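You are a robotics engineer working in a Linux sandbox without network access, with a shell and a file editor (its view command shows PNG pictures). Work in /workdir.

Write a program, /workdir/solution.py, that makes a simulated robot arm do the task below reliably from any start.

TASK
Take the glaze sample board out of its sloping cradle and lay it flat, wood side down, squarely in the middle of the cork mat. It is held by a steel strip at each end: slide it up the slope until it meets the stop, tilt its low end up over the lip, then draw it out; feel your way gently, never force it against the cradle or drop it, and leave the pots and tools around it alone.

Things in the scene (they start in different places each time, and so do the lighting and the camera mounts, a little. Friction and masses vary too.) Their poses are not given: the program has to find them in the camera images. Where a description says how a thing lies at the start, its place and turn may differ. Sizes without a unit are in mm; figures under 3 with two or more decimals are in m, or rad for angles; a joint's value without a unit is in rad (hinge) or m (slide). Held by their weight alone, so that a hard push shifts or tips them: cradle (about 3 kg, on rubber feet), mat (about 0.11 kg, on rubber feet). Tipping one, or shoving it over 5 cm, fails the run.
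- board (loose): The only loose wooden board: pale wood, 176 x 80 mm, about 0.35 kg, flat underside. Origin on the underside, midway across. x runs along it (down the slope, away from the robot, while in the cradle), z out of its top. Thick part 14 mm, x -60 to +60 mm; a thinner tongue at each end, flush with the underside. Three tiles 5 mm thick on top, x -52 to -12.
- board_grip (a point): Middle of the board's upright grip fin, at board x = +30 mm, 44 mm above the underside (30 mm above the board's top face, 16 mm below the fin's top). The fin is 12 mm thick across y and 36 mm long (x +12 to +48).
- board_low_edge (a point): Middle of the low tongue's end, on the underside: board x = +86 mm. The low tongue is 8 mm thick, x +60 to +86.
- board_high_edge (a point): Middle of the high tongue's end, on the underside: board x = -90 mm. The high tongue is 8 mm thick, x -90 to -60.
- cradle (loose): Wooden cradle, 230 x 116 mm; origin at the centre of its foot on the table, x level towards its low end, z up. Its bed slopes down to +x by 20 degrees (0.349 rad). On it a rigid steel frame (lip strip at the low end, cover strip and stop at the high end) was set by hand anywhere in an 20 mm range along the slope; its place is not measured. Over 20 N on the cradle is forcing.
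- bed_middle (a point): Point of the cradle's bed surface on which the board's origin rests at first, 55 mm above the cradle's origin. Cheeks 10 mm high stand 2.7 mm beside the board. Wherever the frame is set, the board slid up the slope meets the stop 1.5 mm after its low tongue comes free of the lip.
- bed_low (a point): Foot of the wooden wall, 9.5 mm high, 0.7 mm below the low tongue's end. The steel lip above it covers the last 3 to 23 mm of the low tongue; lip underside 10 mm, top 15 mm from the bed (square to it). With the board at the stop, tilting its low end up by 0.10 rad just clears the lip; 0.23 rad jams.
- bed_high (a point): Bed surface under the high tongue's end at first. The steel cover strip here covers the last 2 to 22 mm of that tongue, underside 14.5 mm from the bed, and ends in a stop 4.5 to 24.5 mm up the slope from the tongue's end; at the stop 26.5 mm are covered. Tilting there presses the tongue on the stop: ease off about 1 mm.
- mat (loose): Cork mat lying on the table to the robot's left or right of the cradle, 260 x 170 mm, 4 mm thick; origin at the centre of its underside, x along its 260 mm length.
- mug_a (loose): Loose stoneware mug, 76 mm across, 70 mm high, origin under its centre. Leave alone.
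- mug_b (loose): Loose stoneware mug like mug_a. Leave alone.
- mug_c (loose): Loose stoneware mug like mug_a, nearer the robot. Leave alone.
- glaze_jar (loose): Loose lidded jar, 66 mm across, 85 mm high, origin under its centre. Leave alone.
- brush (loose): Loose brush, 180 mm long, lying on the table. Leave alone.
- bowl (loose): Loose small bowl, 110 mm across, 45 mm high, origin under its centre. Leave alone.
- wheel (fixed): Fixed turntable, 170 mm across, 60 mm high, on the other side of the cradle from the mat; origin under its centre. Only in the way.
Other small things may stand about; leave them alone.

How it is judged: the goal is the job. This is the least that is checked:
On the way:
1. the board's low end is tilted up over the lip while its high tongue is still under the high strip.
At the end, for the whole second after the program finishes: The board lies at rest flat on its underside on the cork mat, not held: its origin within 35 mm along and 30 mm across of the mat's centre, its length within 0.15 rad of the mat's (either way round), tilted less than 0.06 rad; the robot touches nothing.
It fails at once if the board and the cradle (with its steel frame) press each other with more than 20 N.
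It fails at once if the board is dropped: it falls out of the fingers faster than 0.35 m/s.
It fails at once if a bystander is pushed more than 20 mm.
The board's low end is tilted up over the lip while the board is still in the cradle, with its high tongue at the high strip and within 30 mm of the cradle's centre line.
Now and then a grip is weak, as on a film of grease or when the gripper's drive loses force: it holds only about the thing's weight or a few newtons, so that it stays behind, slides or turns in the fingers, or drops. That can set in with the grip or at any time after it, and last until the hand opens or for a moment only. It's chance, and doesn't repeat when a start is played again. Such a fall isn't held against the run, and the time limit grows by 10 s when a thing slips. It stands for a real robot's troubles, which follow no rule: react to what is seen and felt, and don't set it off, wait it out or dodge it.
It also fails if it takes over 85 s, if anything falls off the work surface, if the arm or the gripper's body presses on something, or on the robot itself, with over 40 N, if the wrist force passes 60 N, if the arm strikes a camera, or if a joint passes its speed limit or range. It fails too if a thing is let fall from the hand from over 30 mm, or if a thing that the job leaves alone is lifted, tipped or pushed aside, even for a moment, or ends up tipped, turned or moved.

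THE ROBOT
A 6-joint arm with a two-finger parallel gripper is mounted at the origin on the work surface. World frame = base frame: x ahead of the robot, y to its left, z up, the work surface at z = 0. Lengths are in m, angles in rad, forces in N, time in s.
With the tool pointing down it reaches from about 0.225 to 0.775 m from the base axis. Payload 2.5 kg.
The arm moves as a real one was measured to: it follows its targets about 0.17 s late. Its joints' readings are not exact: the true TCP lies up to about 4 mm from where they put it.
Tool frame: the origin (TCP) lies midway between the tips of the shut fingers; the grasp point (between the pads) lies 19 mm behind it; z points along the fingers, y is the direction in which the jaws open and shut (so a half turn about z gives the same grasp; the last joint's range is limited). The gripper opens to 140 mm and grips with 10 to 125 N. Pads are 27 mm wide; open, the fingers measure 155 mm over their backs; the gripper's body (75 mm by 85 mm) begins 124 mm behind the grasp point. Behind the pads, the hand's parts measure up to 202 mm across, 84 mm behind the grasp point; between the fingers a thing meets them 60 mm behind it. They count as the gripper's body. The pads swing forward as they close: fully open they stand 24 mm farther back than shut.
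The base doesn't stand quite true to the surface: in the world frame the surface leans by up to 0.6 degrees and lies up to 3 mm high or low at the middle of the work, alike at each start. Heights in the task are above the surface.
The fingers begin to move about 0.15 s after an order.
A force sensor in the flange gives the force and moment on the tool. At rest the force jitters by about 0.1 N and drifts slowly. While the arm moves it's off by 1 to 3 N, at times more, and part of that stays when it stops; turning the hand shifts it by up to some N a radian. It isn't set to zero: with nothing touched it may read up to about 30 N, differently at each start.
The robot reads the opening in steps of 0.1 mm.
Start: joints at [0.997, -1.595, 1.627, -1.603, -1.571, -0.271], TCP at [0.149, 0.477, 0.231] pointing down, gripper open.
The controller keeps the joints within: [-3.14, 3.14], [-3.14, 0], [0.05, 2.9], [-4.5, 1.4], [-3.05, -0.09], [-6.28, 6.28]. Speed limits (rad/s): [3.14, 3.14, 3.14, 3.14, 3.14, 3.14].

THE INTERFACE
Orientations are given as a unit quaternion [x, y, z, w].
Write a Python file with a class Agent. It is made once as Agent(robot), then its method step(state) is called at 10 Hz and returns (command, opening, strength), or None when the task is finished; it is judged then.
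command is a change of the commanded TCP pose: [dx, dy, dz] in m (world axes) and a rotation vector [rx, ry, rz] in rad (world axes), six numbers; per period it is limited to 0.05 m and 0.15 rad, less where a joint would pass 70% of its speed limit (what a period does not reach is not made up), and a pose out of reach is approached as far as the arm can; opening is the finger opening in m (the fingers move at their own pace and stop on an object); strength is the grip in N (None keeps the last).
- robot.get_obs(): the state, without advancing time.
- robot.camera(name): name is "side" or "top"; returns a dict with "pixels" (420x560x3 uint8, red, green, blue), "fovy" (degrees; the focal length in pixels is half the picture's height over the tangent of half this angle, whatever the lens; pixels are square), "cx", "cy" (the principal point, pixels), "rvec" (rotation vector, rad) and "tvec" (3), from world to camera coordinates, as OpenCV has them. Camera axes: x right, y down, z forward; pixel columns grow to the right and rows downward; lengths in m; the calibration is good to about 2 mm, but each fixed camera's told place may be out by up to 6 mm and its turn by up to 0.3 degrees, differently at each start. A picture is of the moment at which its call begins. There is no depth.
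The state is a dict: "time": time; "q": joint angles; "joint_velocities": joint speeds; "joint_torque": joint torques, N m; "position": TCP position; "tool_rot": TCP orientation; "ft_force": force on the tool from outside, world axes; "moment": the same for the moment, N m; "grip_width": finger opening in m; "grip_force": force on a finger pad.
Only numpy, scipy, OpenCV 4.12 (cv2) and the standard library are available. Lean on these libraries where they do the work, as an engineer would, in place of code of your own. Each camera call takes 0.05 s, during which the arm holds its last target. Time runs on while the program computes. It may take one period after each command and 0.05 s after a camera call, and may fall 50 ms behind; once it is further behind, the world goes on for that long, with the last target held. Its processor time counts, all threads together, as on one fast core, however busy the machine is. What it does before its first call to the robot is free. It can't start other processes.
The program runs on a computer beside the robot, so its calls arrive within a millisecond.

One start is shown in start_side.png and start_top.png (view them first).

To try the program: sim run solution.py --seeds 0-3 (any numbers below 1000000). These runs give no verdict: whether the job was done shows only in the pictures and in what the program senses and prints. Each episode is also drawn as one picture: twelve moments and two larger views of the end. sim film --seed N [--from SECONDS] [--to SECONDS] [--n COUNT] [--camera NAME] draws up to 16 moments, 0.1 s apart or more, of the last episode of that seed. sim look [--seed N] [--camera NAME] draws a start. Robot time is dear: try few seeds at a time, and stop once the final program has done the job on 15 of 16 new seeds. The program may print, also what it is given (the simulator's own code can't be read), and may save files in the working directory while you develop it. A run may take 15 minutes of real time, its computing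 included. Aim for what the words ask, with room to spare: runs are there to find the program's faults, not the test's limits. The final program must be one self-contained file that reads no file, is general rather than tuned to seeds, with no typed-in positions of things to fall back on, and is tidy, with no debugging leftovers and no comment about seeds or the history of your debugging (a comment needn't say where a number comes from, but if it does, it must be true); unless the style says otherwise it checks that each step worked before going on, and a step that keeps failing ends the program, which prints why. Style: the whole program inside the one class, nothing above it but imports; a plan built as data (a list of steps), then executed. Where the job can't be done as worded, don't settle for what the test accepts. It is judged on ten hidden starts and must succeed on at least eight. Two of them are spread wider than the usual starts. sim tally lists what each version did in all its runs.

View /workdir/start_side.png

View /workdir/start_top.png

```bash
cd /workdir; ls -la; sim --help; sim run --help; sim look --help; sim film --help; nproc; python3 -c "import cv2,scipy;print(cv2.__version__,scipy.__version__)"
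```

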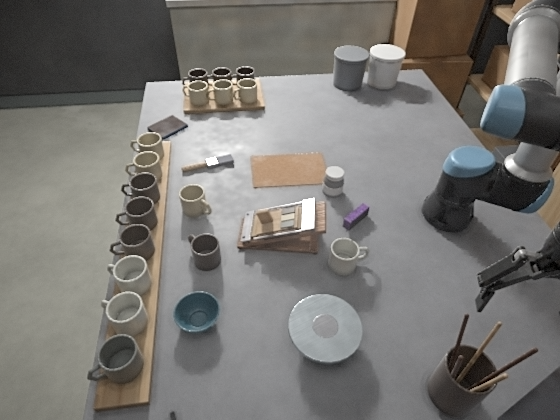

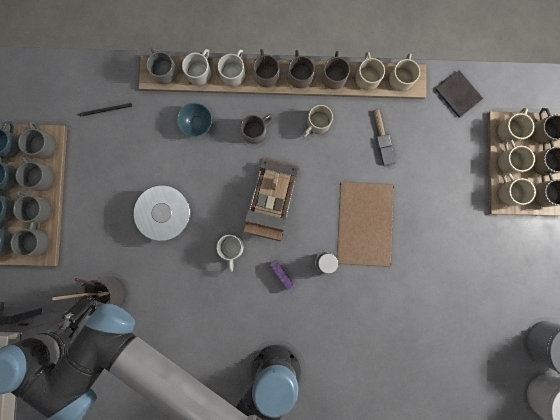

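```text
total 624
drwxr-xr-x  3 agent agent   4096 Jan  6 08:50 .
drwxr-xr-x 23 root  root    4096 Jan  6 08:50 ..
drwxr-xr-x  2 agent agent   4096 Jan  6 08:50 pics
-rw-r--r--  1 agent agent 312218 Jan  1  1970 start_side.png
-rw-r--r--  1 agent agent 307449 Jan  1  1970 start_top.png
usage: sim [-h] {run,look,film,tally} ...

positional arguments:
  {run,look,film,tally}

options:
  -h, --help            show this help message and exit
usage: sim run [-h] [--seeds SEEDS] [--film] program

positional arguments:
  program

options:
  -h, --help     show this help message and exit
  --seeds SEEDS
  --film
usage: sim look [-h] [--seed SEED] [--camera CAMERA]

options:
  -h, --help       show this help message and exit
  --seed SEED
  --camera CAMERA
usage: sim film [-h] [--seed SEED] [--from START] [--to STOP] [--n N]
                [--camera CAMERA]

options:
  -h, --help       show this help message and exit
  --seed SEED
  --from START
  --to STOP
  --n N
  --camera CAMERA
4
4.12.0 1.16.1
```

```bash
cd /workdir; for s in 0 1 2 3; do sim look --seed $s; done; ls pics; python3 -c "
import cv2
a=cv2.imread('start_top.png')[140:280,220:410];b=cv2.imread('start_side.png')[140:280,200:390]
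import numpy as np
cv2.imwrite('z.png',np.vstack([cv2.resize(x,None,fx=6,fy=6,interpolation=cv2.INTER_CUBIC) for x in (a,b)]))"
```

View /workdir/z.png

```text
picture: /workdir/pics/look_1.png
picture: /workdir/pics/look_2.png
picture: /workdir/pics/look_3.png
picture: /workdir/pics/look_4.png
look_1.png
look_2.png
look_3.png
look_4.png
```

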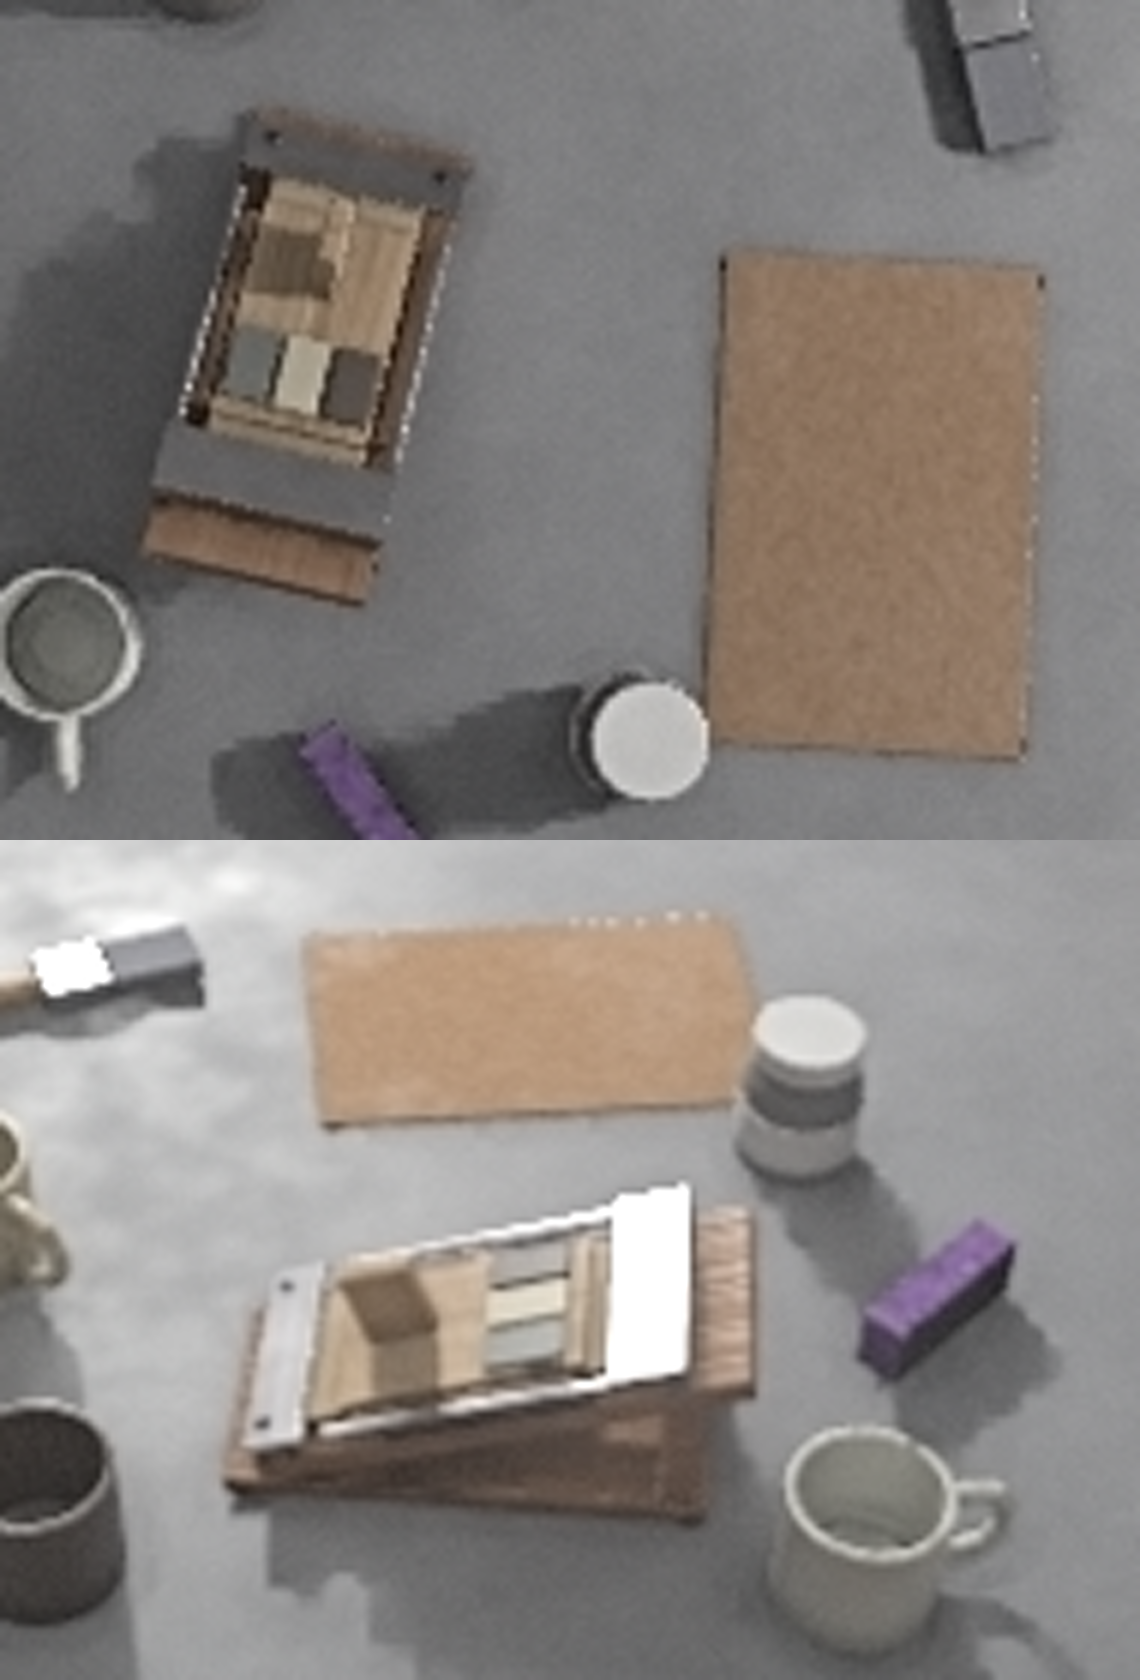

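```bash
cd /workdir; mkdir -p data; cat > grab.py <<'E'
import numpy as np, pickle, time, os
class Agent:
    def __init__(s, robot): s.r=robot
    def step(s, st):
        d={n:s.r.camera(n) for n in ('top','side')}; d['st']=st
        k=len(os.listdir('data'))
        pickle.dump(d,open('data/%d.pkl'%time.time_ns(),'wb'))
        print({n:{a:b for a,b in d[n].items() if a!='pixels'} for n in ('top','side')}); print(st)
        return None
E
time sim run grab.py --seeds 0-1; ls data; sim tally
```

View /workdir/pics/look_2.png

```text
seed 0: ran (1.4 s)
  peaks (forces smoothed over 0.04 s; joint_speed as a share of its limit): {'wrist_N': 0.02, 'joint_speed': 0.0}
  printed:
    {'top': {'fovy': 49.440018725999394, 'cx': 282.5564858057036, 'cy': 203.6089829199436, 'rvec': array([ 2.15701784, -2.17188896,  0.13775523]), 'tvec': array([1.65602941e-04, 5.28618685e-01, 1.38942204e+00])}, 'side': {'fovy': 54.64606515577771, 'cx': 278.8263076027408, 'cy': 208.81190553445887, 'rvec': array([ 0.2147427 ,  2.82666491, -1.18591732]), 'tvec': array([0.51684986, 0.00506031, 1.25669262])}}
    {'time': 0.0, 'q': array([ 0.996696, -1.5945  ,  1.6272  , -1.6035  , -1.5708  , -0.271308]), 'joint_velocities': array([ 2.84403704e-04, -2.97942390e-04, -5.90764022e-04, -3.51216104e-04,
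           -3.18677011e-04, -9.46823068e-05]), 'joint_torque': array([ 1.75264809e-01, -2.25334663e+01, -2.37079698e+01, -2.68634386e+00,
           -1.64958134e-04,  1.60173964e-02]), 'position': array([0.1490953 , 0.47726203, 0.23119886]), 'tool_rot': array([8.05663287e-01, 5.92373758e-01, 2.36873731e-06, 1.06550523e-06]), 'ft_force': array([ 3.23529288,  5.62669748, -9.38698347]), 'moment': array([ 0.14323891, -0.18614615, -0.06091894]), 'grip_force': 0.0, 'grip_width': 0.14003000000000002}
seed 1: ran (1.4 s)
  peaks (forces smoothed over 0.04 s; joint_speed as a share of its limit): {'wrist_N': 0.02, 'joint_speed': 0.0}
  printed:
    {'top': {'fovy': 49.440018725999394, 'cx': 282.5564858057036, 'cy': 203.6089829199436, 'rvec': array([ 2.13676202, -2.17963445,  0.14081685]), 'tvec': array([0.022695  , 0.52399395, 1.40834855])}, 'side': {'fovy': 54.64606515577771, 'cx': 278.8263076027408, 'cy': 208.81190553445887, 'rvec': array([ 0.28407913,  2.8387951 , -1.18418327]), 'tvec': array([ 0.51009513, -0.02716898,  1.27809692])}}
    {'time': 0.0, 'q': array([ 0.996696, -1.5945  ,  1.6272  , -1.6035  , -1.5708  , -0.271296]), 'joint_velocities': array([-2.55915450e-04,  8.29449300e-05, -4.75523261e-04, -5.85458331e-05,
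            1.18486254e-03,  5.87076383e-04]), 'joint_torque': array([  0.18394534, -22.58595742, -23.68815777,  -2.68039918,
             0.0440691 ,   0.03728233]), 'position': array([0.1490953 , 0.47726203, 0.23119886]), 'tool_rot': array([8.05666841e-01, 5.92368924e-01, 2.36874371e-06, 1.06549102e-06]), 'ft_force': array([ 0.67448199, -5.78585158, -2.43194005]), 'moment': array([-0.05105312,  0.02737408, -0.05875364]), 'grip_force': 0.0, 'grip_width': 0.14003000000000002}
2 run
1799225505848931765.pkl
1799225505854966425.pkl
version 1, grab.py: 2 runs, on seeds 0-1; peak wrist force 0 N, highest fall 0 mm, largest shift of a thing to be left alone 0 mm
The program as it stands hasn't run.

real	0m2.401s
user	0m0.029s
sys	0m0.004s
```

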